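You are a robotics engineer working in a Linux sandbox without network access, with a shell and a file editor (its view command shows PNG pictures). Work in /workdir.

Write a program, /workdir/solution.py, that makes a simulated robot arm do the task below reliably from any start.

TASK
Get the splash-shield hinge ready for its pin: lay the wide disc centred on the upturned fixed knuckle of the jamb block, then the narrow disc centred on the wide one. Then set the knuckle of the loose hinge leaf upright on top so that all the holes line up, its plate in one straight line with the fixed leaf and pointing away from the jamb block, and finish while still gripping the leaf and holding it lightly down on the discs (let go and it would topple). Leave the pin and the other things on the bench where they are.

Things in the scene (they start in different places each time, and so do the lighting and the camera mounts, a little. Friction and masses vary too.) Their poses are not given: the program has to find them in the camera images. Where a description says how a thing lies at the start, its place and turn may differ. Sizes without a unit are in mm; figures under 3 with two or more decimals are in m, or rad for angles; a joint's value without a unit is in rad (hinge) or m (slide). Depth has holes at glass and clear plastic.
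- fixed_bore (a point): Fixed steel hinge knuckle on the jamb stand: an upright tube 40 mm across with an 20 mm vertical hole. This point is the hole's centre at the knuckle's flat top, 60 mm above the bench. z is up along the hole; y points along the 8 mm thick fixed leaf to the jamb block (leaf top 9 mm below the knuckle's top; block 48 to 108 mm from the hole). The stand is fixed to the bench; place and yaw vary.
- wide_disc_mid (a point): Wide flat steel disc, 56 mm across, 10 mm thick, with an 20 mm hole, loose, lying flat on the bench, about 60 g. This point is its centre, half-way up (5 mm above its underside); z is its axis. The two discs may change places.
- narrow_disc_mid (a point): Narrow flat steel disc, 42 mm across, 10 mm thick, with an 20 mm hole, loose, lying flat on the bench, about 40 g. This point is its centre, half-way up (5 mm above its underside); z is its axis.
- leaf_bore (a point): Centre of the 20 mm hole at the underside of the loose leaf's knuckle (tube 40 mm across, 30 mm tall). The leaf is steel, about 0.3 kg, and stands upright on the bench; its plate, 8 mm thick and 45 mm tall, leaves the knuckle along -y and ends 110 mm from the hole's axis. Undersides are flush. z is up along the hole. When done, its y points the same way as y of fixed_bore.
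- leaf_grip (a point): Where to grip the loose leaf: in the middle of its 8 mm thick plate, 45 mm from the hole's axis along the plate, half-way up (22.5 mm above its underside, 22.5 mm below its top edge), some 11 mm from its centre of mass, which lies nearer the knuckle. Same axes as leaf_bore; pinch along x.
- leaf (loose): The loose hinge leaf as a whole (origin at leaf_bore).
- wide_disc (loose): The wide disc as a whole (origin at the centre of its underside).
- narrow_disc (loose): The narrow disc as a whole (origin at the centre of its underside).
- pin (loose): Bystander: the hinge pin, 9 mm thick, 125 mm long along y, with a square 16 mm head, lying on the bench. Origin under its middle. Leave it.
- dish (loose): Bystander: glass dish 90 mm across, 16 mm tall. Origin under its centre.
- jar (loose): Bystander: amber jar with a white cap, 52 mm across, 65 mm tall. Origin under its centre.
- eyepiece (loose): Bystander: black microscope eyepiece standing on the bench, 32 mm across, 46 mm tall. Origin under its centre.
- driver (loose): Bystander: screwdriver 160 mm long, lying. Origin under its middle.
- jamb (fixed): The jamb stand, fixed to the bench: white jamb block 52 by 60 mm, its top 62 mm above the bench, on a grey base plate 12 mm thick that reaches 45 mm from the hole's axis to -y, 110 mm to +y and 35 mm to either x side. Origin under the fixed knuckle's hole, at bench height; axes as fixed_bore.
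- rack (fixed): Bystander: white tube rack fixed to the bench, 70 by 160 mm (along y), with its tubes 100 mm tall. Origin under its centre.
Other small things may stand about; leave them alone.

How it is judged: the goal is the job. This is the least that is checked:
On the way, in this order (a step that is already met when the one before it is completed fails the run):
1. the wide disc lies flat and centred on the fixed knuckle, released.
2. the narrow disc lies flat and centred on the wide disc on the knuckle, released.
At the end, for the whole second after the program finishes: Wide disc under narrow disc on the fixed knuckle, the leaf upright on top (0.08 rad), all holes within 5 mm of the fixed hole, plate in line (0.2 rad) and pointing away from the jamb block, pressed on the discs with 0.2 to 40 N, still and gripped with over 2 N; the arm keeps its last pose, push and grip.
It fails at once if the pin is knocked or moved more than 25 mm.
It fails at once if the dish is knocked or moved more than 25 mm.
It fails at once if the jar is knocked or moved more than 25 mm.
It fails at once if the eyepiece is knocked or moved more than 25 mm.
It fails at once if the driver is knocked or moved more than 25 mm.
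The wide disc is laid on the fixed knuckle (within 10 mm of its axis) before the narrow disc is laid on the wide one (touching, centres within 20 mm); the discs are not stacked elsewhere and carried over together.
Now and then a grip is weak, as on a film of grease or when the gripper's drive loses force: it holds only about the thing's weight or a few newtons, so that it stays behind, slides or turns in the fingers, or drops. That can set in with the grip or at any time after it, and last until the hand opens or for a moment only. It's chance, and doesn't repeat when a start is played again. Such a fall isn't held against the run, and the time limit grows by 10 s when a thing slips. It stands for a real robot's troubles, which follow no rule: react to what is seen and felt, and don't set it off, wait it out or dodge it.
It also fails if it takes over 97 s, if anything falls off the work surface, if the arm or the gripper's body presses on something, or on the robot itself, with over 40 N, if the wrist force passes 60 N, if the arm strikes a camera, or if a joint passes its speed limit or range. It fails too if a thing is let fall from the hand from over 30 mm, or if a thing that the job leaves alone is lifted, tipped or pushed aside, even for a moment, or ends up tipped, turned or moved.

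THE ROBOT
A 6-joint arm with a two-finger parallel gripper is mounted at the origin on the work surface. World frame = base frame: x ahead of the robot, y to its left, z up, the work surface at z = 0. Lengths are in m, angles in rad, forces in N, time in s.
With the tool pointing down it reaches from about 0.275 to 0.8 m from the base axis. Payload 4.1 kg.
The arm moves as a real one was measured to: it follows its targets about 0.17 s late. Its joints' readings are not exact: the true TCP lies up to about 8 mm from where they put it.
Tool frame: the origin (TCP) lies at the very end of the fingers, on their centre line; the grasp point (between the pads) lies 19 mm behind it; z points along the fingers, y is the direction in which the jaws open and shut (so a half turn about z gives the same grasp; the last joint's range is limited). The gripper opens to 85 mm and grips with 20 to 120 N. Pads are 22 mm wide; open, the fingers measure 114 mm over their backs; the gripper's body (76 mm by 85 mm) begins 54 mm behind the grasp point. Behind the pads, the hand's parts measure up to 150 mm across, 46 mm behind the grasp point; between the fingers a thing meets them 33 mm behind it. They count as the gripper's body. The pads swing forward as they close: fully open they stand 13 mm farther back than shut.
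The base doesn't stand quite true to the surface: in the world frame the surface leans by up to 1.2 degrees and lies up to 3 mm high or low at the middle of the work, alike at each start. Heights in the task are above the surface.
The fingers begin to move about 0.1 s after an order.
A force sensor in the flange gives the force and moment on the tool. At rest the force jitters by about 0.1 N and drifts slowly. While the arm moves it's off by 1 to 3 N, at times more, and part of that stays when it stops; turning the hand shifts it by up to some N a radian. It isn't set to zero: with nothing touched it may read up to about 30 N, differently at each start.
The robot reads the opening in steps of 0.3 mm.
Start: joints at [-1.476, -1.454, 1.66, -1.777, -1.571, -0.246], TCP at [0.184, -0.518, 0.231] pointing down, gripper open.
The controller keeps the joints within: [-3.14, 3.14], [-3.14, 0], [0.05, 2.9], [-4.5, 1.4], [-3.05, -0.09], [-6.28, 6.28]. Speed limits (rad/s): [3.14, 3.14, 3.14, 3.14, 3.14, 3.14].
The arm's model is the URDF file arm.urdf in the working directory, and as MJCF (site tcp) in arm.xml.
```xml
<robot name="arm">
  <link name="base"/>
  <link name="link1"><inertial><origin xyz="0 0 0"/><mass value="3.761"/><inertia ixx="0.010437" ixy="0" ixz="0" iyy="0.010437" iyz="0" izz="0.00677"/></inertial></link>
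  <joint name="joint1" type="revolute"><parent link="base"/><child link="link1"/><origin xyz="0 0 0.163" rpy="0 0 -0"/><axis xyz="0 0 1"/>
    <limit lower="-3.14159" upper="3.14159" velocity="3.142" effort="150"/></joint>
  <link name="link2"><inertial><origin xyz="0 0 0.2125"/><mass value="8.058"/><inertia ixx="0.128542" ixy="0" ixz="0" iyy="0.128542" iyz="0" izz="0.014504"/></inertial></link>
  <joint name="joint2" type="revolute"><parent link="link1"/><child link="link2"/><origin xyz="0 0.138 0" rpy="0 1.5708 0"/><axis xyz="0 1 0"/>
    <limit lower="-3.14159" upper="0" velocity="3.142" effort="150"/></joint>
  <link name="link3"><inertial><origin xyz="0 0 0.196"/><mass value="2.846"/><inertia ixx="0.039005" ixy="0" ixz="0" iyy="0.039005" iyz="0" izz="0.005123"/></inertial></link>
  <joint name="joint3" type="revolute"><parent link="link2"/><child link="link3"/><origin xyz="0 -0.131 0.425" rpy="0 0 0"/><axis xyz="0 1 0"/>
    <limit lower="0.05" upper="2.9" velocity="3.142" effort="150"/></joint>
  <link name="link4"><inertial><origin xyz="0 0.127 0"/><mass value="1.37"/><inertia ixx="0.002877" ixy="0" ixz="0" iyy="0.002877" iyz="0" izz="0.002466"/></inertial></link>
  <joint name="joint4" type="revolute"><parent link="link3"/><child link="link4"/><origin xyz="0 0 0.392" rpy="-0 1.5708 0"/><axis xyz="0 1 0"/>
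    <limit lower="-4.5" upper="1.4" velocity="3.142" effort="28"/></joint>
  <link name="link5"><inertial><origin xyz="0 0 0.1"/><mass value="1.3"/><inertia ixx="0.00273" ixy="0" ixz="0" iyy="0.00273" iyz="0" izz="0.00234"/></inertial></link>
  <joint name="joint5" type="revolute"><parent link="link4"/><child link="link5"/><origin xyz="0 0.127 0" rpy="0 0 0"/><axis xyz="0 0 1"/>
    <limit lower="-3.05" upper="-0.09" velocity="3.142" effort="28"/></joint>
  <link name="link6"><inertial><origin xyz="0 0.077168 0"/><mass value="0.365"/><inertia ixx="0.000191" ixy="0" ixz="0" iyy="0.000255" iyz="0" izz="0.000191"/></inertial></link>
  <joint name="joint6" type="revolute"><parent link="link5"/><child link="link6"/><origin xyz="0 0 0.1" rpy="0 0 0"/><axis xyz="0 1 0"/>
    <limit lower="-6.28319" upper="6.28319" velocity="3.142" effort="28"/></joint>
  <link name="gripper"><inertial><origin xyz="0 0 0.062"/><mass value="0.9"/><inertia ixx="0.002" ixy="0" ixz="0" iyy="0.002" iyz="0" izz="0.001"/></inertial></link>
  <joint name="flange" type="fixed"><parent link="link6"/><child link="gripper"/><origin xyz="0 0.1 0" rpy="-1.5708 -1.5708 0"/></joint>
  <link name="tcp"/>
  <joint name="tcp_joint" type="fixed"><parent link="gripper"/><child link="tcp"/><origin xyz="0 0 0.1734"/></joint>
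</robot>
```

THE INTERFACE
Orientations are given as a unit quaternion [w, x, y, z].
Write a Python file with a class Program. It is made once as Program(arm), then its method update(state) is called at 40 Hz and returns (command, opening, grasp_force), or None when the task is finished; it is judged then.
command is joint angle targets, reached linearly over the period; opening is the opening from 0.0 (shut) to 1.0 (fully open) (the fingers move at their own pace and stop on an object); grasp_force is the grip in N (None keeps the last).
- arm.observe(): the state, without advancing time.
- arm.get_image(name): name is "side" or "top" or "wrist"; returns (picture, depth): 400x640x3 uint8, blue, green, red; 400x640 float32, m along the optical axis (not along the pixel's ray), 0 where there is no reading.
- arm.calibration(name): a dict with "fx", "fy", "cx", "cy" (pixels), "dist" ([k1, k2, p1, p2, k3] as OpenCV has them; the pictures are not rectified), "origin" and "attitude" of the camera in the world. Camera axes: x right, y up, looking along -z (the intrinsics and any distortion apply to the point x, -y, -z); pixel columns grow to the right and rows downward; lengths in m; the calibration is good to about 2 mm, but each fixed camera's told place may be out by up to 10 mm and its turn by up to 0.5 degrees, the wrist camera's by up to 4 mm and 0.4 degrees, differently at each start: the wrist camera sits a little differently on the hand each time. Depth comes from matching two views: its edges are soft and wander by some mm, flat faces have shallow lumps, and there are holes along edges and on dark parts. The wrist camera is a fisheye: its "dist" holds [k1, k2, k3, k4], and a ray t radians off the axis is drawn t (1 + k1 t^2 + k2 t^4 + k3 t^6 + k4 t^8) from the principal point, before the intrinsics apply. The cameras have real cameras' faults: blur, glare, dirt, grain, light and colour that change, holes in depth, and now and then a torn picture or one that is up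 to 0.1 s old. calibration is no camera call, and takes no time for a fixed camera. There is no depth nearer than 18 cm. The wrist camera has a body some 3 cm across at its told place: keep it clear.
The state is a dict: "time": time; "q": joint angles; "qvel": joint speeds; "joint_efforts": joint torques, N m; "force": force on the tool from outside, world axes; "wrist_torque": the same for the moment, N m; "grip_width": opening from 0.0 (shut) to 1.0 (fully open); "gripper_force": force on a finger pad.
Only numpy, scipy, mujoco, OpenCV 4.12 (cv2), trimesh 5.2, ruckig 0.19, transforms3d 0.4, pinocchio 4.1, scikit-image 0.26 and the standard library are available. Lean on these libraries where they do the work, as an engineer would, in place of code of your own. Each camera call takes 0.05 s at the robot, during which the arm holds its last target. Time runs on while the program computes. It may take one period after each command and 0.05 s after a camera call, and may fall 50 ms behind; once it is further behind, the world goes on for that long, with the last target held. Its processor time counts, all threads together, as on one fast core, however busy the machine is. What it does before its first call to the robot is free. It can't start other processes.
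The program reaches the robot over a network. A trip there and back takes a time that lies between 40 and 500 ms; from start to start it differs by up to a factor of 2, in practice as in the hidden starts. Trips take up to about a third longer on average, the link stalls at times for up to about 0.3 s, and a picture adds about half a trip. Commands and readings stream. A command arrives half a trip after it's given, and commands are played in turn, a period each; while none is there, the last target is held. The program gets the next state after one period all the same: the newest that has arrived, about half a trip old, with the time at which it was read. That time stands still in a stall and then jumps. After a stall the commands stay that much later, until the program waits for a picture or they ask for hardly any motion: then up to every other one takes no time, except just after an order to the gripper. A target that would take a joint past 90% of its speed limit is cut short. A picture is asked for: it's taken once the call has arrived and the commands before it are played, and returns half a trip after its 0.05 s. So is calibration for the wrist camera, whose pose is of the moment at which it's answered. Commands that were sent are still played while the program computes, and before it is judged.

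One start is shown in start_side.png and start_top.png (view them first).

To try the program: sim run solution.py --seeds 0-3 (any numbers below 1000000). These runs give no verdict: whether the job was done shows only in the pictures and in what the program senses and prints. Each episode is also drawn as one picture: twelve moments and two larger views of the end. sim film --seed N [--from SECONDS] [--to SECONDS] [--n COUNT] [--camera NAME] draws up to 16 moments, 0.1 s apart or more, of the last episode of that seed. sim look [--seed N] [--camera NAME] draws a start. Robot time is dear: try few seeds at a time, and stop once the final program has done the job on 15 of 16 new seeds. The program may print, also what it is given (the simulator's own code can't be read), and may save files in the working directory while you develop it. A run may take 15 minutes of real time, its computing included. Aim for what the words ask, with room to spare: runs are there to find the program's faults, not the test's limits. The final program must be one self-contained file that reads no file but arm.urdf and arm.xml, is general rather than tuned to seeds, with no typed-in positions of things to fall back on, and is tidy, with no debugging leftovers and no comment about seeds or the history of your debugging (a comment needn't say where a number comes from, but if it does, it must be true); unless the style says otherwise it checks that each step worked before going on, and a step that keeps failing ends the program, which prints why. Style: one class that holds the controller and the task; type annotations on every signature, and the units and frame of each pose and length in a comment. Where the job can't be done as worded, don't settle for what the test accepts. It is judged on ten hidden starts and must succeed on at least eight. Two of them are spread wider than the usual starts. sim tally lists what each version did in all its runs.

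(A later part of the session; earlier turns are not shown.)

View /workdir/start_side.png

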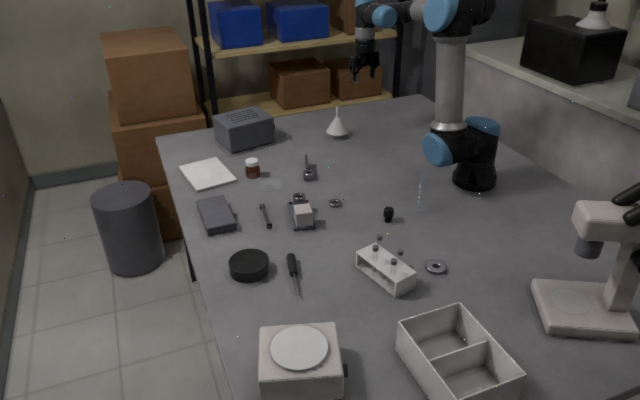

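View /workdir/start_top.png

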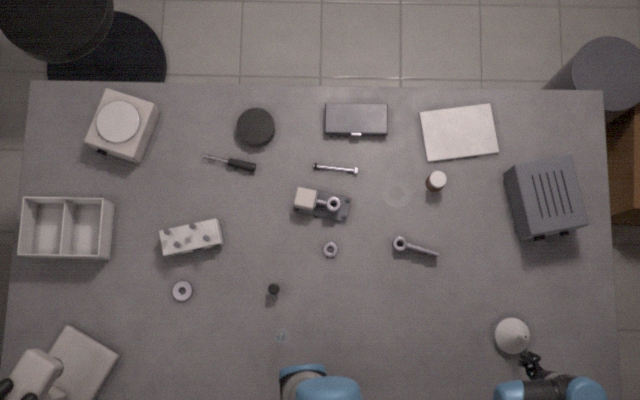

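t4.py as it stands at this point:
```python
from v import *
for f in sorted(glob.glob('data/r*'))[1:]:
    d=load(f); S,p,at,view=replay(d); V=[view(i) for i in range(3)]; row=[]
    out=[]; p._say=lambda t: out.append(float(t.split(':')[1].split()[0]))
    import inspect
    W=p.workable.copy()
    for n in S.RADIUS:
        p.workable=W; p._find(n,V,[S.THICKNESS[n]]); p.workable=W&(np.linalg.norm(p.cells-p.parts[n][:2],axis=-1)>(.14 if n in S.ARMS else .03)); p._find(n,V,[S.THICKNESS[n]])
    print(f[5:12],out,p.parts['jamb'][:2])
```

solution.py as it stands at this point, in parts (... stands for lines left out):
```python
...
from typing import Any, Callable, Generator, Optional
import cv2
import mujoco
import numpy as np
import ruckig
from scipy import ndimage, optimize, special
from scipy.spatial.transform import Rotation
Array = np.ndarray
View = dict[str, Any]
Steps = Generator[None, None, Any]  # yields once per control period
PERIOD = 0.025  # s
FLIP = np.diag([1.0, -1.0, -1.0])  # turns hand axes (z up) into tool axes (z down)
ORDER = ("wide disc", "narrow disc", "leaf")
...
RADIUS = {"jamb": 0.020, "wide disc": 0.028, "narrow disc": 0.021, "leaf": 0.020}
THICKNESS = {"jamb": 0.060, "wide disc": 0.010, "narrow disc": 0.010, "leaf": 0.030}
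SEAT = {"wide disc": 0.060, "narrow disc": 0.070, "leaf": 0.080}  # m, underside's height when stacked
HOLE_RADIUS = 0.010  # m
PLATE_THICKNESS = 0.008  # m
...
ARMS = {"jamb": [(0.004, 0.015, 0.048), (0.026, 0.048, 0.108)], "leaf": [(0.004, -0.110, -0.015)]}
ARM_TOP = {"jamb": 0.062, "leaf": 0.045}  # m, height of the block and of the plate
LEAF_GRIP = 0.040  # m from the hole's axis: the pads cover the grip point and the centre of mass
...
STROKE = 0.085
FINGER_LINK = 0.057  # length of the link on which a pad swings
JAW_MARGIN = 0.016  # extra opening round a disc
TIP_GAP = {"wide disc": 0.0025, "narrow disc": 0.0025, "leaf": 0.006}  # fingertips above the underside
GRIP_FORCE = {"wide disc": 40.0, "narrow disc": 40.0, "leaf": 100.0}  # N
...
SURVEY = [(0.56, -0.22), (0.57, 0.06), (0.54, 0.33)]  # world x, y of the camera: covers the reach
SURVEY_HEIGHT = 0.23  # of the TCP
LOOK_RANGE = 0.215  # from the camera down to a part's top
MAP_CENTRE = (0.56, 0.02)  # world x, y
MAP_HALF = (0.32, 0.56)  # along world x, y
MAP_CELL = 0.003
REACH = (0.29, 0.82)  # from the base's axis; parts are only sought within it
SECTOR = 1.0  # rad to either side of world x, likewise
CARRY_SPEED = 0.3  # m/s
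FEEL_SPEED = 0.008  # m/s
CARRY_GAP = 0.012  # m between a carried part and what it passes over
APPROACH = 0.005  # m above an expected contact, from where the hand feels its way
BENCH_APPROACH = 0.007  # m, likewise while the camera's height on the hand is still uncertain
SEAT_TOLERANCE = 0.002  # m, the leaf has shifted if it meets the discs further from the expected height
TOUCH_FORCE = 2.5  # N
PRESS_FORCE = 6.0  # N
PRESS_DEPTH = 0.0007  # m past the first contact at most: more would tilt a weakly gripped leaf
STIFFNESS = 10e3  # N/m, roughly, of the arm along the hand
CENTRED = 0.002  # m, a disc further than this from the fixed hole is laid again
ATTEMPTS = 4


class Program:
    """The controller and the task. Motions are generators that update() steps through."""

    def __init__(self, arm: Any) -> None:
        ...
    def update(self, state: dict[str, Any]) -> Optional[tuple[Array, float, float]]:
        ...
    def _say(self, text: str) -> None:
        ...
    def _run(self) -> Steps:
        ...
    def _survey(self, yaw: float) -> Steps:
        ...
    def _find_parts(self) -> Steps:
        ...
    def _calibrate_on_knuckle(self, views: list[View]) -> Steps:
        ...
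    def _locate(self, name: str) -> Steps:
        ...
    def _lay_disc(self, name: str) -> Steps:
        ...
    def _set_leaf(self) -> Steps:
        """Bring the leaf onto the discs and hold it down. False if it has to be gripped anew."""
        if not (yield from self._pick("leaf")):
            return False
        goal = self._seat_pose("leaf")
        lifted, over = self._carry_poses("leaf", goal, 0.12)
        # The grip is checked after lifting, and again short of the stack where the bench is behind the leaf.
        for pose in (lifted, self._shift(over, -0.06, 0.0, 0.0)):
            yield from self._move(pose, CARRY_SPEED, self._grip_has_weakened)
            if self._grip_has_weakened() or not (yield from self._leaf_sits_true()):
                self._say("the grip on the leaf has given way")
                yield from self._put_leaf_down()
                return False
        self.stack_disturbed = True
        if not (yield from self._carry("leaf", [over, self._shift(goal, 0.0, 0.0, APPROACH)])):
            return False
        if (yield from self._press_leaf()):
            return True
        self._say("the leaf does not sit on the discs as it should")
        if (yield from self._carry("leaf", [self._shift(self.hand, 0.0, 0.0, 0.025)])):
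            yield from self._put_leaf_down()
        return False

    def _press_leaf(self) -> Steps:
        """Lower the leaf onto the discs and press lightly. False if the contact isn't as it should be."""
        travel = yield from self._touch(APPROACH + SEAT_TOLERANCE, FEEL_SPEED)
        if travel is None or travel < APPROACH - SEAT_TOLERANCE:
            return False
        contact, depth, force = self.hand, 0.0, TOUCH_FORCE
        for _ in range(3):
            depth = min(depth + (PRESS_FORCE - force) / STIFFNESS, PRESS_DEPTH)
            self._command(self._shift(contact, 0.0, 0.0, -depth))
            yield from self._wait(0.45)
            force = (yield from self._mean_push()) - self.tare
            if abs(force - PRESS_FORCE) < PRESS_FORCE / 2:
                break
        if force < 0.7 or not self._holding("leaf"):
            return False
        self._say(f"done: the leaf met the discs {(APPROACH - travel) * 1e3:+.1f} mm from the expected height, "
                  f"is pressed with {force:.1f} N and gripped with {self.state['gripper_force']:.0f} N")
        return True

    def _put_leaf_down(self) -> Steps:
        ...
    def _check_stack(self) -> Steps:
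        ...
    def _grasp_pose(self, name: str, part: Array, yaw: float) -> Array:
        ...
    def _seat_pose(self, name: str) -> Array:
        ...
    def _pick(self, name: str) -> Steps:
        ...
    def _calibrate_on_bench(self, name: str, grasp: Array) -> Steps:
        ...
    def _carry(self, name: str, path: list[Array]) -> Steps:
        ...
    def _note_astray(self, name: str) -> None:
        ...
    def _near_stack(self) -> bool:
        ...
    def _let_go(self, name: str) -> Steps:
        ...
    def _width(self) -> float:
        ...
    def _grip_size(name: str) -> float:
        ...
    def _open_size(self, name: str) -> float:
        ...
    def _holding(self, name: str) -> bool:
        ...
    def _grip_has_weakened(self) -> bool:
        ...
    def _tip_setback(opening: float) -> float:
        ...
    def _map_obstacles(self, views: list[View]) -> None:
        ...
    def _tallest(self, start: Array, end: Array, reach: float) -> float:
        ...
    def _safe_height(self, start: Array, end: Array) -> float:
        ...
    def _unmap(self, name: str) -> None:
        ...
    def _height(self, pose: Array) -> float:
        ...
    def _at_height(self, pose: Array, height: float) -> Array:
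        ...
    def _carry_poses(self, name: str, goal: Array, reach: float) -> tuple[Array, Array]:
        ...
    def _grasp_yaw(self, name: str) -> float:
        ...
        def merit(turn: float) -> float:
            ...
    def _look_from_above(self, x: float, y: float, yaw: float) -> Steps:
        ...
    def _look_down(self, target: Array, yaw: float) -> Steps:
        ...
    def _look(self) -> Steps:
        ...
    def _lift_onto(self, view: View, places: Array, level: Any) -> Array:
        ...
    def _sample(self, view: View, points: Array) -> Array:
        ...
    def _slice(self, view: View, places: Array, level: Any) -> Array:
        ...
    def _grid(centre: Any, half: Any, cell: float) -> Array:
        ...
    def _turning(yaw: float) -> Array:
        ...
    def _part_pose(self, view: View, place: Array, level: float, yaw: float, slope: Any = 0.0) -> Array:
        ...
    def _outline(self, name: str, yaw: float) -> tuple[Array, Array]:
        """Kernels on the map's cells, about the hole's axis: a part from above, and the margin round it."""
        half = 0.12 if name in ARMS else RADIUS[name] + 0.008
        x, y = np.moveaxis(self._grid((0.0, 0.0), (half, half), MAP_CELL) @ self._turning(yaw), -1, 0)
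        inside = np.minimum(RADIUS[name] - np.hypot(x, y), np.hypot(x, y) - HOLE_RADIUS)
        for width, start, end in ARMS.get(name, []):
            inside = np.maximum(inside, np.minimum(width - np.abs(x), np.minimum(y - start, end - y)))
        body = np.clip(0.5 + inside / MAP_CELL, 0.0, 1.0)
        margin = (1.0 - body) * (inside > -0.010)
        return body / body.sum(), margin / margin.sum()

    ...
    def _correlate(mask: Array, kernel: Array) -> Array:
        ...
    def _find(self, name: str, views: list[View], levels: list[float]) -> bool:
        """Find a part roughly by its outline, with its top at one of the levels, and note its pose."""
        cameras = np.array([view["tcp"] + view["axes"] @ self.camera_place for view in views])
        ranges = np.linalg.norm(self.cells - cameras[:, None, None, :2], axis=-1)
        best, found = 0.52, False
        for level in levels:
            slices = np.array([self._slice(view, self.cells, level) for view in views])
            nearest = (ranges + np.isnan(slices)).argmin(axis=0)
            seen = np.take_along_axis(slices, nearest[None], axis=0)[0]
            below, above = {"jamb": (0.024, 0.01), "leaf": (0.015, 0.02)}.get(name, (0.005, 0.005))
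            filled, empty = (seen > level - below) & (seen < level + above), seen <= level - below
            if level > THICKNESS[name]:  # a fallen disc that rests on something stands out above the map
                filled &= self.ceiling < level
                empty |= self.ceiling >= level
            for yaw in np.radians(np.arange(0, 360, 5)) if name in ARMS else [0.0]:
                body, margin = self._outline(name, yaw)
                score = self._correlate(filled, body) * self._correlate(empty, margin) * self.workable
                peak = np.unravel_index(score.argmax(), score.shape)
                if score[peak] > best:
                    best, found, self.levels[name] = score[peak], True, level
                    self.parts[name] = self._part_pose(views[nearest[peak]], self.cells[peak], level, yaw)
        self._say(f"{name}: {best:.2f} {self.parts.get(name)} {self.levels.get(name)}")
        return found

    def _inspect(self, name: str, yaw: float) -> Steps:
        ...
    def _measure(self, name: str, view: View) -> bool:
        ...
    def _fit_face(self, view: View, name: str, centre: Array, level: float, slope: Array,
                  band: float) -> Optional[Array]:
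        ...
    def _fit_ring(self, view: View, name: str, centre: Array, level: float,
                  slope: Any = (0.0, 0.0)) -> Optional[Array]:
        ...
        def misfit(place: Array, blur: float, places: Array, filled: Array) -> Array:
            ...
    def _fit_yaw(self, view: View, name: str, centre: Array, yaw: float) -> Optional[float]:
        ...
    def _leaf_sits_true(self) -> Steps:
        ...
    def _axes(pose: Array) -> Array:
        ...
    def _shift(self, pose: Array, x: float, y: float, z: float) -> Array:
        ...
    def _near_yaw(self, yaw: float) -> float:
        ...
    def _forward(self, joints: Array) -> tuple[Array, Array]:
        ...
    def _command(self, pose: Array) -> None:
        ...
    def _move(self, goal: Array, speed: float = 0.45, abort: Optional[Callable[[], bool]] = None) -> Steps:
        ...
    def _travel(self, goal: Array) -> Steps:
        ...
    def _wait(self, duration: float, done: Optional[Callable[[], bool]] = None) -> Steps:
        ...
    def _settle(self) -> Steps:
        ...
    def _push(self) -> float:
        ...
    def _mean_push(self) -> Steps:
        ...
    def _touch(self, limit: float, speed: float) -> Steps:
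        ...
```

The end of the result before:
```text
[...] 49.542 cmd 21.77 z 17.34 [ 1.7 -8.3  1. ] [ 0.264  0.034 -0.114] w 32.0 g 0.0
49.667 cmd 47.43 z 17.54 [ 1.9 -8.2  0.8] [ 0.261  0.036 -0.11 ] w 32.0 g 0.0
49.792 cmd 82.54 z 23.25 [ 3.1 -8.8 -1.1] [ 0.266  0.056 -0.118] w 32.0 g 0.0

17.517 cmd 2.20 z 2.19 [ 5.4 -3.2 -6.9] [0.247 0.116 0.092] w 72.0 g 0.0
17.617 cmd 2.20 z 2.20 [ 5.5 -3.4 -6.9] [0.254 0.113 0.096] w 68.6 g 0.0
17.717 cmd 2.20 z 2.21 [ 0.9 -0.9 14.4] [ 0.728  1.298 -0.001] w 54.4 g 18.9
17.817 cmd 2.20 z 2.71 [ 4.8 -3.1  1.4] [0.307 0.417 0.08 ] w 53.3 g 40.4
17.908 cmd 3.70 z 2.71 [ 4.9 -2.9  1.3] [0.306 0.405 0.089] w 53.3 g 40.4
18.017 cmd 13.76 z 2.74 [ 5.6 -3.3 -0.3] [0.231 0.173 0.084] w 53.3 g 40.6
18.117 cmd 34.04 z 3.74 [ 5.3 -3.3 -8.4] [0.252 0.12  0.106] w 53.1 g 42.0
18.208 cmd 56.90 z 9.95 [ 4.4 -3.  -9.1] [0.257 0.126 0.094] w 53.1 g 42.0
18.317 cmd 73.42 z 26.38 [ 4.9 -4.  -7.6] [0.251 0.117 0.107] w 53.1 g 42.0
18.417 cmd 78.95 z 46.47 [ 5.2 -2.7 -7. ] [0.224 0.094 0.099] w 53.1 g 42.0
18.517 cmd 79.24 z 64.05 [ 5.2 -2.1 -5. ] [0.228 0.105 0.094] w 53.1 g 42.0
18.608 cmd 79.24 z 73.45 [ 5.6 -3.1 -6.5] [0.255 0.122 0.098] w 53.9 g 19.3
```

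```bash
cd /workdir; python3 - <<'E'
import re
s=open('solution.py').read()
def rep(a,b):
    global s
    assert s.count(a)==1,(a,s.count(a)); s=s.replace(a,b)
rep('half = 0.12 if','half = 0.123 if')
rep('''        margin = (1.0 - body) * (inside > -0.010)
''','''        if name in ARMS:  # tall walls show beside the top; the free knuckle tells these parts from boxes
            margin = ((inside < -0.004) & (inside > -0.013)) * np.where(np.hypot(x, y) < 0.04, 4.0, 1.0)
        else:
            margin = (1.0 - body) * (inside > -0.010)
''')
rep('''        if not (yield from self._carry("leaf", [over, self._shift(goal, 0.0, 0.0, APPROACH)])):
            return False
        if (yield from self._press_leaf()):
''','''        if not (yield from self._carry("leaf", [over])):
            return False
        yield from self._move(self._shift(goal, 0.0, 0.0, APPROACH), CARRY_SPEED, self._grip_has_weakened)
        if (yield from self._press_leaf(np.linalg.norm((self.hand - goal)[:3]))):
''')
rep('''    def _press_leaf(self) -> Steps:
        """Lower the leaf onto the discs and press lightly. False if the contact isn't as it should be."""
        travel = yield from self._touch(APPROACH + SEAT_TOLERANCE, FEEL_SPEED)
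        if travel is None or travel < APPROACH - SEAT_TOLERANCE:''','''    def _press_leaf(self, gap: float) -> Steps:
        """Lower the leaf by gap (m) onto the discs and press lightly. False if the contact is amiss."""
        travel = yield from self._touch(gap + SEAT_TOLERANCE, FEEL_SPEED)
        if travel is None or travel < gap - SEAT_TOLERANCE:''')
rep('{(APPROACH - travel)','{(gap - travel)')
rep('ATTEMPTS = 4','ATTEMPTS = 6')
open('solution.py','w').write(s)
E
cp solution.py keep.py; sed -i 's/best, found = 0.52/best, found = 0.0/' solution.py; OMP_NUM_THREADS=1 python3 t4.py; cp keep.py solution.py
sed -i '/self._say(f"{name}: /d; /self._say(f"see-through/d' solution.py; cat solution.py
```

```text
r216595 [0.92, 0.7, 0.86, 0.42, 0.79, 0.47, 0.94, 0.51] [0.644 0.29 ]
r216598 [0.95, 0.71, 0.87, 0.44, 0.83, 0.43, 0.98, 0.5] [0.662 0.215]
r216646 [0.91, 0.7, 0.86, 0.52, 0.75, 0.5, 0.92, 0.49] [0.659 0.152]
r216697 [0.85, 0.69, 0.85, 0.46, 0.81, 0.46, 0.93, 0.51] [0.689 0.329]
r216752 [0.92, 0.71, 0.82, 0.47, 0.83, 0.48, 0.91, 0.45] [0.707 0.266]
r216771 [0.93, 0.69, 0.87, 0.46, 0.83, 0.44, 0.93, 0.5] [0.731 0.257]
r217148 [0.92, 0.71, 0.87, 0.55, 0.8, 0.46, 0.94, 0.55] [0.653 0.299]
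r217164 [0.91, 0.67, 0.85, 0.43, 0.8, 0.44, 0.95, 0.51] [0.617 0.305]
r217334 [0.96, 0.71, 0.88, 0.44, 0.83, 0.44, 0.9, 0.49] [0.686 0.23 ]
r217531 [0.96, 0.71, 0.89, 0.5, 0.81, 0.43, 0.93, 0.53] [0.722 0.152]
r217537 [0.87, 0.7, 0.86, 0.44, 0.82, 0.48, 0.91, 0.48] [0.665 0.335]
r217544 [0.95, 0.7, 0.85, 0.48, 0.86, 0.48, 0.93, 0.49] [0.695 0.173]
r217586 [0.91, 0.68, 0.84, 0.43, 0.81, 0.52, 0.94, 0.51] [0.602 0.233]
r217641 [0.85, 0.7, 0.86, 0.42, 0.76, 0.5, 0.95, 0.53] [0.641 0.32 ]
r217696 [0.94, 0.71, 0.83, 0.43, 0.82, 0.46, 0.93, 0.5] [0.695 0.182]
r217709 [0.94, 0.7, 0.84, 0.42, 0.82, 0.42, 0.91, 0.5] [0.728 0.245]
r217712 [0.92, 0.71, 0.83, 0.47, 0.81, 0.41, 0.91, 0.52] [0.626 0.257]
"""Stack two discs and the loose leaf on the fixed hinge knuckle, guided by the wrist camera.

Lengths are in m, angles in rad, forces in N and times in s. "World" is the base frame as the
joint readings give it. A height or level is measured from the bench along its normal.

A pose is [x, y, z, tilt about x, tilt about y, yaw] in the world, with its own z axis up; the yaw
is applied first. A part's pose lies at the centre of the top of its hole, with y as in the task.
The hand's pose lies at the TCP, with x as the tool's x (the camera's side) and the jaws along y.
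"""
from typing import Any, Callable, Generator, Optional

import cv2
import mujoco
import numpy as np
import ruckig
from scipy import ndimage, optimize, special
from scipy.spatial.transform import Rotation

Array = np.ndarray
View = dict[str, Any]
Steps = Generator[None, None, Any]  # yields once per control period

PERIOD = 0.025  # s
FLIP = np.diag([1.0, -1.0, -1.0])  # turns hand axes (z up) into tool axes (z down)

ORDER = ("wide disc", "narrow disc", "leaf")
# Parts, m: radius round the hole, and thickness along it.
RADIUS = {"jamb": 0.020, "wide disc": 0.028, "narrow disc": 0.021, "leaf": 0.020}
THICKNESS = {"jamb": 0.060, "wide disc": 0.010, "narrow disc": 0.010, "leaf": 0.030}
SEAT = {"wide disc": 0.060, "narrow disc": 0.070, "leaf": 0.080}  # m, underside's height when stacked
HOLE_RADIUS = 0.010  # m
PLATE_THICKNESS = 0.008  # m
# What adjoins the ring, seen from above: (half width, y from, y to), m in the part's frame.
ARMS = {"jamb": [(0.004, 0.015, 0.048), (0.026, 0.048, 0.108)], "leaf": [(0.004, -0.110, -0.015)]}
ARM_TOP = {"jamb": 0.062, "leaf": 0.045}  # m, height of the block and of the plate
LEAF_GRIP = 0.040  # m from the hole's axis: the pads cover the grip point and the centre of mass

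# Gripper, m.
STROKE = 0.085
FINGER_LINK = 0.057  # length of the link on which a pad swings
JAW_MARGIN = 0.016  # extra opening round a disc
TIP_GAP = {"wide disc": 0.0025, "narrow disc": 0.0025, "leaf": 0.006}  # fingertips above the underside
GRIP_FORCE = {"wide disc": 40.0, "narrow disc": 40.0, "leaf": 100.0}  # N

# Viewpoints and heights, m.
SURVEY = [(0.56, -0.22), (0.57, 0.06), (0.54, 0.33)]  # world x, y of the camera: covers the reach
SURVEY_HEIGHT = 0.23  # of the TCP
LOOK_RANGE = 0.215  # from the camera down to a part's top
MAP_CENTRE = (0.56, 0.02)  # world x, y
MAP_HALF = (0.32, 0.56)  # along world x, y
MAP_CELL = 0.003
REACH = (0.29, 0.82)  # from the base's axis; parts are only sought within it
SECTOR = 1.0  # rad to either side of world x, likewise

CARRY_SPEED = 0.3  # m/s
FEEL_SPEED = 0.008  # m/s
CARRY_GAP = 0.012  # m between a carried part and what it passes over
APPROACH = 0.005  # m above an expected contact, from where the hand feels its way
BENCH_APPROACH = 0.007  # m, likewise while the camera's height on the hand is still uncertain
SEAT_TOLERANCE = 0.002  # m, the leaf has shifted if it meets the discs further from the expected height
TOUCH_FORCE = 2.5  # N
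PRESS_FORCE = 6.0  # N
PRESS_DEPTH = 0.0007  # m past the first contact at most: more would tilt a weakly gripped leaf
STIFFNESS = 10e3  # N/m, roughly, of the arm along the hand
CENTRED = 0.002  # m, a disc further than this from the fixed hole is laid again
ATTEMPTS = 6


class Program:
    """The controller and the task. Motions are generators that update() steps through."""

    def __init__(self, arm: Any) -> None:
        self.arm = arm
        self.model = mujoco.MjModel.from_xml_path("arm.xml")
        self.data = mujoco.MjData(self.model)
        self.state = arm.observe()
        self.joints = np.array(self.state["q"])  # commanded, rad
        self.opening = STROKE  # commanded, m
        self.grip = GRIP_FORCE["wide disc"]  # commanded, N
        tcp, tool = self._forward(self.joints)
        self.hand = np.r_[tcp, Rotation.from_matrix(tool @ FLIP).as_euler("zxy")[[1, 2, 0]]]  # commanded

        lens = arm.calibration("wrist")
        self.intrinsics = np.array([[lens["fx"], 0, lens["cx"]], [0, lens["fy"], lens["cy"]], [0, 0, 1]])
        self.distortion = np.asarray(lens["dist"], float)
        attitude = Rotation.from_quat(lens["attitude"], scalar_first=True).as_matrix()
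        self.camera_place = FLIP @ tool.T @ (lens["origin"] - tcp)  # m, hand frame
        self.camera_axes = FLIP @ tool.T @ attitude @ FLIP  # OpenCV's camera axes in the hand frame
        pixels = np.stack(np.meshgrid(np.arange(640.0), np.arange(400.0)), axis=-1)
        rays = cv2.fisheye.undistortPoints(pixels.reshape(-1, 1, 2), self.intrinsics, self.distortion)
        self.rays = np.dstack([rays.reshape(400, 640, 2), np.ones((400, 640))]).astype(np.float32)
        self.rays[np.hypot(pixels[..., 0] - lens["cx"], pixels[..., 1] - lens["cy"]) > 1.05 * lens["fx"]] = np.nan

        self.parts: dict[str, Array] = {}  # poses where last seen
        self.levels: dict[str, float] = {}  # heights of those poses, m
        self.astray: set[str] = set()  # parts that have fallen since
        self.cells = self._grid(MAP_CENTRE, MAP_HALF, MAP_CELL)  # world x, y, m
        distance, bearing = np.linalg.norm(self.cells, axis=-1), np.arctan2(self.cells[..., 1], self.cells[..., 0])
        self.workable = (distance > REACH[0]) & (distance < REACH[1]) & (np.abs(bearing) < SECTOR)
        self.ceiling = np.zeros(self.cells.shape[:2])  # height up to which a cell may be occupied, m
        self.bench = np.zeros(3)  # a, b, c of its plane z = a x + b y + c in the world, as last seen
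        self.bench_touched = False
        self.stack_disturbed = False  # the stack may have changed since it was last seen
        self.weakest_grip = 0.0  # N, the least pad force since the last grasp
        self.tare = 0.0  # N, what the force sensor read before the last touch
        self.task = self._run()

    def update(self, state: dict[str, Any]) -> Optional[tuple[Array, float, float]]:
        self.state = state
        self.weakest_grip = min(self.weakest_grip, state["gripper_force"])
        try:
            next(self.task)
        except StopIteration:
            return None
        except RuntimeError as reason:
            self._say(f"stopped: {reason}")
            return None
        return self.joints, self.opening / STROKE, self.grip

    def _say(self, text: str) -> None:
        print(f"{self.state['time']:5.1f} s  {text}")

    # ---- The task ----

    def _run(self) -> Steps:
        views = yield from self._find_parts()
        yield from self._calibrate_on_knuckle(views)
        stacked, tries = 0, dict.fromkeys(ORDER, 0)
        while True:
            name = ORDER[stacked]
            tries[name] += 1
            if tries[name] > ATTEMPTS:
                raise RuntimeError(f"the {name} could not be put on the stack in {ATTEMPTS} tries")
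            yield from self._locate(name)
            if name == "leaf":
                if (yield from self._set_leaf()):
                    return
            else:
                yield from self._lay_disc(name)
            yield from self._let_go(name)
            if self.stack_disturbed:
                stacked = yield from self._check_stack()

    def _survey(self, yaw: float) -> Steps:
        """Views of the whole work area, taken with the hand at a yaw."""
        views = []
        for x, y in sorted(SURVEY, key=lambda place: place[1] * (1 if self.hand[1] < 0 else -1)):
            views.append((yield from self._look_from_above(x, y, yaw)))
        return views

    def _find_parts(self) -> Steps:
        """Find every part roughly; return the views that it took."""
        views = []
        for yaw in (-np.pi / 2, np.pi / 2):
            views += yield from self._survey(yaw)
            self._map_obstacles(views)
            missing = [name for name in RADIUS if not self._find(name, views, [THICKNESS[name]])]
            if not missing:
                return views
        raise RuntimeError(f"not to be seen: {', '.join(missing)}")

    def _calibrate_on_knuckle(self, views: list[View]) -> Steps:
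        """See the fixed knuckle with the hand turned both ways: the camera's offset changes sign."""
        seen = []
        for turn in (-np.pi / 2, np.pi / 2):
            if not (yield from self._inspect("jamb", self.parts["jamb"][5] + turn)):
                raise RuntimeError("the fixed knuckle can't be made out from close by")
            seen.append(self.parts["jamb"].copy())
        error = self._axes(self.hand).T @ (seen[1] - seen[0])[:3] / 2 * (1, 1, 0)  # m, hand frame
        if np.linalg.norm(error) > 0.012:
            raise RuntimeError("the two views of the fixed knuckle disagree")
        self.camera_place -= error
        self.parts["jamb"][:3] -= self._axes(self.hand) @ error
        for name in ORDER:
            self.parts[name][:3] -= views[0]["axes"] @ error
        self._map_obstacles(views)
        self._say(f"the camera sits {np.round(-error[:2] * 1e3, 1)} mm from its told place")

    def _locate(self, name: str) -> Steps:
        """Measure a loose part from close by. If it has gone astray, search nearby, then everywhere."""
        if name not in self.astray and (yield from self._inspect(name, self._grasp_yaw(name))):
            return
        self.astray.discard(name)
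        levels = [THICKNESS[name]] if name == "leaf" else list(np.arange(0.010, 0.085, 0.006))
        for everywhere in (False, True):
            if everywhere:
                views = yield from self._survey(self.hand[5])
            else:
                views = [(yield from self._look_from_above(*self.parts[name][:2], self.hand[5]))]
            if self._find(name, views, levels) and (yield from self._inspect(name, self._grasp_yaw(name))):
                return
        raise RuntimeError(f"the {name} is lost, or lies so that it can't be picked up")

    def _lay_disc(self, name: str) -> Steps:
        """Lower a disc onto the stack, still gripped. _check_stack tells afterwards how that went."""
        if not (yield from self._pick(name)):
            return
        goal = self._seat_pose(name)
        lifted, over = self._carry_poses(name, goal, 0.06)
        if (yield from self._carry(name, [lifted, over, self._shift(goal, 0.0, 0.0, APPROACH)])):
            yield from self._touch(APPROACH + SEAT_TOLERANCE, FEEL_SPEED)
            self._note_astray(name)

    def _set_leaf(self) -> Steps:
        """Bring the leaf onto the discs and hold it down. False if it has to be gripped anew."""
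        if not (yield from self._pick("leaf")):
            return False
        goal = self._seat_pose("leaf")
        lifted, over = self._carry_poses("leaf", goal, 0.12)
        # The grip is checked after lifting, and again short of the stack where the bench is behind the leaf.
        for pose in (lifted, self._shift(over, -0.06, 0.0, 0.0)):
            yield from self._move(pose, CARRY_SPEED, self._grip_has_weakened)
            if self._grip_has_weakened() or not (yield from self._leaf_sits_true()):
                self._say("the grip on the leaf has given way")
                yield from self._put_leaf_down()
                return False
        self.stack_disturbed = True
        if not (yield from self._carry("leaf", [over])):
            return False
        yield from self._move(self._shift(goal, 0.0, 0.0, APPROACH), CARRY_SPEED, self._grip_has_weakened)
        if (yield from self._press_leaf(np.linalg.norm((self.hand - goal)[:3]))):
            return True
        self._say("the leaf does not sit on the discs as it should")
        if (yield from self._carry("leaf", [self._shift(self.hand, 0.0, 0.0, 0.025)])):
            yield from self._put_leaf_down()
        return False

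    def _press_leaf(self, gap: float) -> Steps:
        """Lower the leaf by gap (m) onto the discs and press lightly. False if the contact is amiss."""
        travel = yield from self._touch(gap + SEAT_TOLERANCE, FEEL_SPEED)
        if travel is None or travel < gap - SEAT_TOLERANCE:
            return False
        contact, depth, force = self.hand, 0.0, TOUCH_FORCE
        for _ in range(3):
            depth = min(depth + (PRESS_FORCE - force) / STIFFNESS, PRESS_DEPTH)
            self._command(self._shift(contact, 0.0, 0.0, -depth))
            yield from self._wait(0.45)
            force = (yield from self._mean_push()) - self.tare
            if abs(force - PRESS_FORCE) < PRESS_FORCE / 2:
                break
        if force < 0.7 or not self._holding("leaf"):
            return False
        self._say(f"done: the leaf met the discs {(gap - travel) * 1e3:+.1f} mm from the expected height, "
                  f"is pressed with {force:.1f} N and gripped with {self.state['gripper_force']:.0f} N")
        return True

    def _put_leaf_down(self) -> Steps:
        """Stand the leaf, however it hangs in the fingers, on the nearest clear part of the bench."""
        x, y = np.moveaxis(self._grid((0.0, 0.0), (0.09, 0.09), MAP_CELL) @ self._turning(self.hand[5]), -1, 0)
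        footprint = ((np.abs(x) < 0.08) & (np.abs(y) < 0.028)) | ((np.abs(x) < 0.02) & (np.abs(y) < 0.04))
        clear = self.cells[self.workable & (self._correlate(self.ceiling == 0, footprint) > footprint.sum() - 0.5)]
        spot = np.r_[clear[np.linalg.norm(clear - self.hand[:2], axis=1).argmin()], self.hand[2:]]
        if np.linalg.norm(spot[:2] - self.hand[:2]) > 0.01:
            spot = self._at_height(spot, max(self._height(spot), self._tallest(self.hand, spot, 0.09) + 0.03))
        start = min(self._height(spot), 0.045)  # the leaf can't hang lower in the fingers than it is tall
        path = [np.r_[self.hand[:2], spot[2:]], spot, self._at_height(spot, start)]
        if (yield from self._carry("leaf", path)):
            yield from self._touch(start, 0.012)
            self._note_astray("leaf")

    def _check_stack(self) -> Steps:
< truncated lines 279-511 >
...laces - camera[:2]) @ view["plane"][:2] + view["plane"][2] + camera[2] + level
        return np.concatenate([places, z[..., None]], axis=-1)

    def _sample(self, view: View, points: Array) -> Array:
        """The height seen along the ray through each point (m, hand frame); NaN where none is."""
        local = (points.reshape(-1, 3) - self.camera_place) @ self.camera_axes
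        rays = local[:, None, :2] / np.maximum(local[:, None, 2:], 1e-3)
        pixels = cv2.fisheye.distortPoints(rays, self.intrinsics, self.distortion)[:, 0]
        seen = ndimage.map_coordinates(view["height"], pixels.T[::-1], order=1, cval=np.nan)
        return seen.reshape(points.shape[:-1])

    def _slice(self, view: View, places: Array, level: Any) -> Array:
        """The height seen through each world x, y at a level. A top at that level shows in its true shape."""
        return self._sample(view, (self._lift_onto(view, places, level) - view["tcp"]) @ view["axes"])

    @staticmethod
    def _grid(centre: Any, half: Any, cell: float) -> Array:
        """A grid of x, y about a centre, m; the first index runs along x."""
        spans = [c + cell * np.arange(-round(h / cell), round(h / cell) + 1) for c, h in zip(centre, half)]
        return np.stack(np.meshgrid(*spans, indexing="ij"), axis=-1)

    @staticmethod
    def _turning(yaw: float) -> Array:
        return Rotation.from_euler("z", yaw).as_matrix()[:2, :2]

    def _part_pose(self, view: View, place: Array, level: float, yaw: float, slope: Any = 0.0) -> Array:
        """The pose of a top face at a world x, y and a level; slope is its rise over the bench along x, y."""
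        rise = np.arctan(view["plane"][:2] + slope)
        return np.r_[self._lift_onto(view, place, level), rise[1], -rise[0], yaw]

    def _outline(self, name: str, yaw: float) -> tuple[Array, Array]:
        """Kernels on the map's cells, about the hole's axis: a part from above, and the margin round it."""
        half = 0.123 if name in ARMS else RADIUS[name] + 0.008
        x, y = np.moveaxis(self._grid((0.0, 0.0), (half, half), MAP_CELL) @ self._turning(yaw), -1, 0)
        inside = np.minimum(RADIUS[name] - np.hypot(x, y), np.hypot(x, y) - HOLE_RADIUS)
        for width, start, end in ARMS.get(name, []):
            inside = np.maximum(inside, np.minimum(width - np.abs(x), np.minimum(y - start, end - y)))
        body = np.clip(0.5 + inside / MAP_CELL, 0.0, 1.0)
        if name in ARMS:  # tall walls show beside the top; the free knuckle tells these parts from boxes
            margin = ((inside < -0.004) & (inside > -0.013)) * np.where(np.hypot(x, y) < 0.04, 4.0, 1.0)
        else:
            margin = (1.0 - body) * (inside > -0.010)
        return body / body.sum(), margin / margin.sum()

    @staticmethod
    def _correlate(mask: Array, kernel: Array) -> Array:
        return cv2.filter2D(np.float32(mask), -1, np.float32(kernel), borderType=cv2.BORDER_CONSTANT)

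    def _find(self, name: str, views: list[View], levels: list[float]) -> bool:
        """Find a part roughly by its outline, with its top at one of the levels, and note its pose."""
        cameras = np.array([view["tcp"] + view["axes"] @ self.camera_place for view in views])
        ranges = np.linalg.norm(self.cells - cameras[:, None, None, :2], axis=-1)
        best, found = 0.52, False
        for level in levels:
            slices = np.array([self._slice(view, self.cells, level) for view in views])
            nearest = (ranges + np.isnan(slices)).argmin(axis=0)
            seen = np.take_along_axis(slices, nearest[None], axis=0)[0]
            below, above = {"jamb": (0.024, 0.01), "leaf": (0.015, 0.02)}.get(name, (0.005, 0.005))
            filled, empty = (seen > level - below) & (seen < level + above), seen <= level - below
            if level > THICKNESS[name]:  # a fallen disc that rests on something stands out above the map
                filled &= self.ceiling < level
                empty |= self.ceiling >= level
            for yaw in np.radians(np.arange(0, 360, 5)) if name in ARMS else [0.0]:
                body, margin = self._outline(name, yaw)
                score = self._correlate(filled, body) * self._correlate(empty, margin) * self.workable
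                peak = np.unravel_index(score.argmax(), score.shape)
                if score[peak] > best:
                    best, found, self.levels[name] = score[peak], True, level
                    self.parts[name] = self._part_pose(views[nearest[peak]], self.cells[peak], level, yaw)
        return found

    def _inspect(self, name: str, yaw: float) -> Steps:
        """Look straight down a part's hole and note its exact pose; False if it isn't where it was noted."""
        for _ in range(2):
            view = yield from self._look_down(self.parts[name], yaw)
            if self._measure(name, view):
                return True
        return False

    def _measure(self, name: str, view: View) -> bool:
        centre, yaw, level, slope = self.parts[name][:2], self.parts[name][5], self.levels[name], np.zeros(2)
        for band in (0.012, 0.005):
            face = self._fit_face(view, name, centre, level, slope, band)
            if face is None:
                return False
            if name not in ARMS:
                level, slope = face[0], face[1:] * (np.linalg.norm(face[1:]) > 0.07)
            centre = self._fit_ring(view, name, centre, level, slope)
            if centre is None:
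                return False
        if name in ARMS:
            yaw = self._fit_yaw(view, name, centre, yaw)
            if yaw is None or abs(face[0] - level) > 0.004:
                return False
        self.parts[name], self.levels[name] = self._part_pose(view, centre, level, yaw, slope), level
        return True

    def _fit_face(self, view: View, name: str, centre: Array, level: float, slope: Array,
                  band: float) -> Optional[Array]:
        """The level and the slope along x, y of a ring's top, from what lies within band (m) of a guess."""
        offsets = self._grid((0.0, 0.0), (0.03, 0.03), 0.001).reshape(-1, 2)
        r = np.linalg.norm(offsets, axis=1)
        offsets = offsets[(r > HOLE_RADIUS + 0.003) & (r < RADIUS[name] - 0.003)]
        expected = level + offsets @ slope
        seen = self._slice(view, centre + offsets, expected)
        used = (np.abs(seen - expected) < band) & (seen > 0.007)
        if used.mean() < 0.3:
            return None
        basis = np.c_[np.ones(used.sum()), offsets[used]]
        return optimize.least_squares(lambda face: basis @ face - seen[used], np.r_[level, slope],
                                      loss="soft_l1", f_scale=0.001, x_scale=(0.001, 0.1, 0.1)).x

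    def _fit_ring(self, view: View, name: str, centre: Array, level: float,
                  slope: Any = (0.0, 0.0)) -> Optional[Array]:
        """The world x, y (m) of a part's ring, near a guess and with its top at a level; None if none fits."""
        cells = self._grid(centre, (0.045, 0.045), 0.001).reshape(-1, 2)
        tops = level + (cells - centre) @ slope
        seen = self._slice(view, cells, tops)
        depths = tops - seen  # m below the ring's top
        across = self._turning(self.parts[name][5])[:, 0]

        def misfit(place: Array, blur: float, places: Array, filled: Array) -> Array:
            r = np.linalg.norm(places - place, axis=1)
            return special.expit((RADIUS[name] - r) / blur) * special.expit((r - HOLE_RADIUS) / blur) - filled

        for blur, rim in ((0.002, 0.012), (0.001, 0.005), (0.001, 0.005)):
            r = np.linalg.norm(cells - centre, axis=1)
            used = (depths > -0.02) & (r < RADIUS[name] + rim)
            if name in ARMS:
                used &= (np.abs((cells - centre) @ across) > 0.009) | (r < 0.015)
            around = used & (np.abs(r - RADIUS[name] - 0.004) < 0.001)
            if used.sum() < 600 or not around.any():
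                return None
            step = max(np.quantile(depths[around], 0.3), THICKNESS["wide disc"])
            filled = np.clip(1.0 - depths[used] / step, 0.0, 1.0)
            fit = optimize.least_squares(misfit, centre, args=(blur, cells[used], filled), x_scale=0.001, max_nfev=15)
            centre = fit.x
        return centre if np.sqrt(np.mean(fit.fun**2)) < 0.3 else None

    def _fit_yaw(self, view: View, name: str, centre: Array, yaw: float) -> Optional[float]:
        """A part's yaw, from the bearing of its plate or block as seen from its hole."""
        width, start, end = ARMS[name][-1]
        for slack in (0.016, 0.006):
            local = self._grid((0.0, (start + end) / 2), (width + slack, (end - start) / 2), 0.001).reshape(-1, 2)
            local = local[np.abs(local[:, 1]) > RADIUS[name] + 0.01]
            seen = self._slice(view, centre + local @ self._turning(yaw).T, ARM_TOP[name])
            top = local[np.abs(seen - ARM_TOP[name]) < 0.02]
            if len(top) < 200:
                return None
            yaw -= np.arctan(top[:, 0].mean() / top[:, 1].mean())
        return yaw

    def _leaf_sits_true(self) -> Steps:
        """Whether the leaf is still where it was gripped. Its knuckle is too near for depth: a silhouette."""
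        view = yield from self._look()
        bottom = -TIP_GAP["leaf"]  # m, hand frame
        top = bottom + THICKNESS["leaf"]
        cells = self._grid((LEAF_GRIP + 0.006, 0.0), (0.018, 0.024), 0.001).reshape(-1, 2)
        on_top = np.c_[cells, np.full(len(cells), top)]
        stretch = (self.camera_place[2] - bottom) / (self.camera_place[2] - top)
        on_bottom = self.camera_place + (on_top - self.camera_place) * stretch
        radii = np.array([np.hypot(points[:, 0] - LEAF_GRIP, points[:, 1]) for points in (on_top, on_bottom)])
        covered = (radii.min(axis=0) < RADIUS["leaf"] - 0.0015) & (radii.max(axis=0) > HOLE_RADIUS + 0.0015)
        return np.isfinite(self._sample(view, on_top[covered])).sum() < 20 and not self._grip_has_weakened()

    # ---- Motion ----

    @staticmethod
    def _axes(pose: Array) -> Array:
        return Rotation.from_euler("zxy", pose[[5, 3, 4]]).as_matrix()

    def _shift(self, pose: Array, x: float, y: float, z: float) -> Array:
        """A pose moved along its own axes, m."""
        return np.r_[pose[:3] + self._axes(pose) @ (x, y, z), pose[3:]]

    def _near_yaw(self, yaw: float) -> float:
        """The equivalent yaw nearest to the hand's that keeps the last joint within its range."""
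        options = (yaw + np.pi) % (2 * np.pi) - np.pi + 2 * np.pi * np.array([-1, 0, 1])
        return min(options[np.abs(options) < 1.4 * np.pi], key=lambda option: abs(option - self.hand[5]))

    def _forward(self, joints: Array) -> tuple[Array, Array]:
        """The TCP's place (m) and the tool's axes in the world."""
        self.data.qpos[:] = joints
        mujoco.mj_kinematics(self.model, self.data)
        site = self.data.site("tcp")
        return site.xpos.copy(), site.xmat.reshape(3, 3).copy()

    def _command(self, pose: Array) -> None:
        """Set the joint targets for a hand pose close to the last one."""
        goal, joints, jacobian = self._axes(pose) @ FLIP, self.joints.copy(), np.zeros((6, 6))
        for _ in range(3):
            tcp, tool = self._forward(joints)
            error = np.r_[pose[:3] - tcp, Rotation.from_matrix(goal @ tool.T).as_rotvec()]
            mujoco.mj_comPos(self.model, self.data)
            mujoco.mj_jacSite(self.model, self.data, jacobian[:3], jacobian[3:], self.model.site("tcp").id)
            joints += np.linalg.solve(jacobian, error)
        low, high = self.model.jnt_range.T
        if np.abs(error).max() > 1e-3 or np.any(joints < low) or np.any(joints > high):
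            raise RuntimeError(f"{np.round(pose[:3], 3)} is out of reach")
        self.joints, self.hand = joints, pose

    def _move(self, goal: Array, speed: float = 0.45, abort: Optional[Callable[[], bool]] = None) -> Steps:
        """Move the hand along a straight line at up to speed (m/s)."""
        start = self.hand
        length = max(np.linalg.norm((goal - start)[:3]), np.abs((goal - start)[3:]).max() * speed / 2.0, 1e-6)
        request, profile = ruckig.InputParameter(1), ruckig.Trajectory(1)
        request.target_position = [length]
        request.max_velocity, request.max_acceleration, request.max_jerk = [speed], [4 * speed], [30 * speed]
        ruckig.Ruckig(1).calculate(request, profile)
        for time in np.arange(PERIOD, profile.duration + PERIOD, PERIOD):
            if abort is not None and abort():
                return
            self._command(start + (goal - start) * profile.at_time(min(time, profile.duration))[0][0] / length)
            yield

    def _travel(self, goal: Array) -> Steps:
        """Move the empty hand to a pose, over whatever stands between."""
        height = self._safe_height(self.hand, goal)
        if self._height(self.hand) < height - 0.003:
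            yield from self._move(self._shift(self.hand, 0.0, 0.0, height - self._height(self.hand)))
        if self._height(goal) < height - 0.003:
            yield from self._move(self._shift(goal, 0.0, 0.0, height - self._height(goal)))
        yield from self._move(goal)

    def _wait(self, duration: float, done: Optional[Callable[[], bool]] = None) -> Steps:
        for _ in range(round(duration / PERIOD)):
            if done is not None and done():
                return
            yield

    def _settle(self) -> Steps:
        yield from self._wait(1.5, lambda: np.abs(self.state["q"] - self.joints).max() < 0.002
                              and np.abs(self.state["qvel"]).max() < 0.005)

    def _push(self) -> float:
        """The force that the sensor reads up along the hand, N."""
        return self.state["force"] @ self._axes(self.hand)[:, 2]

    def _mean_push(self) -> Steps:
        readings = []
        for _ in range(4):
            yield
            readings.append(self._push())
        return np.mean(readings)

    def _touch(self, limit: float, speed: float) -> Steps:
        """Lower the hand at speed (m/s) to a contact. Return how far that was (m), or None beyond limit."""
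        yield from self._settle()
        self.tare = yield from self._mean_push()
        start, sent, pushes = self.hand, 0.0, [0.0]
        for _ in range(round(3 * (limit / speed + 1.0) / PERIOD)):
            reached = (start[:3] - self._forward(self.state["q"])[0]) @ self._axes(start)[:, 2]
            pushes.append(self._push() - self.tare)
            touching = min(pushes[-2:]) > TOUCH_FORCE
            if touching or reached > limit:
                self._command(self._shift(start, 0.0, 0.0, -reached))
                return reached if touching else None
            # The target never leads the arm by much, so a late reading can't build up a large force.
            sent = min(sent + speed * PERIOD, reached + 0.2 * speed)
            self._command(self._shift(start, 0.0, 0.0, -sent))
            yield
        return None
```

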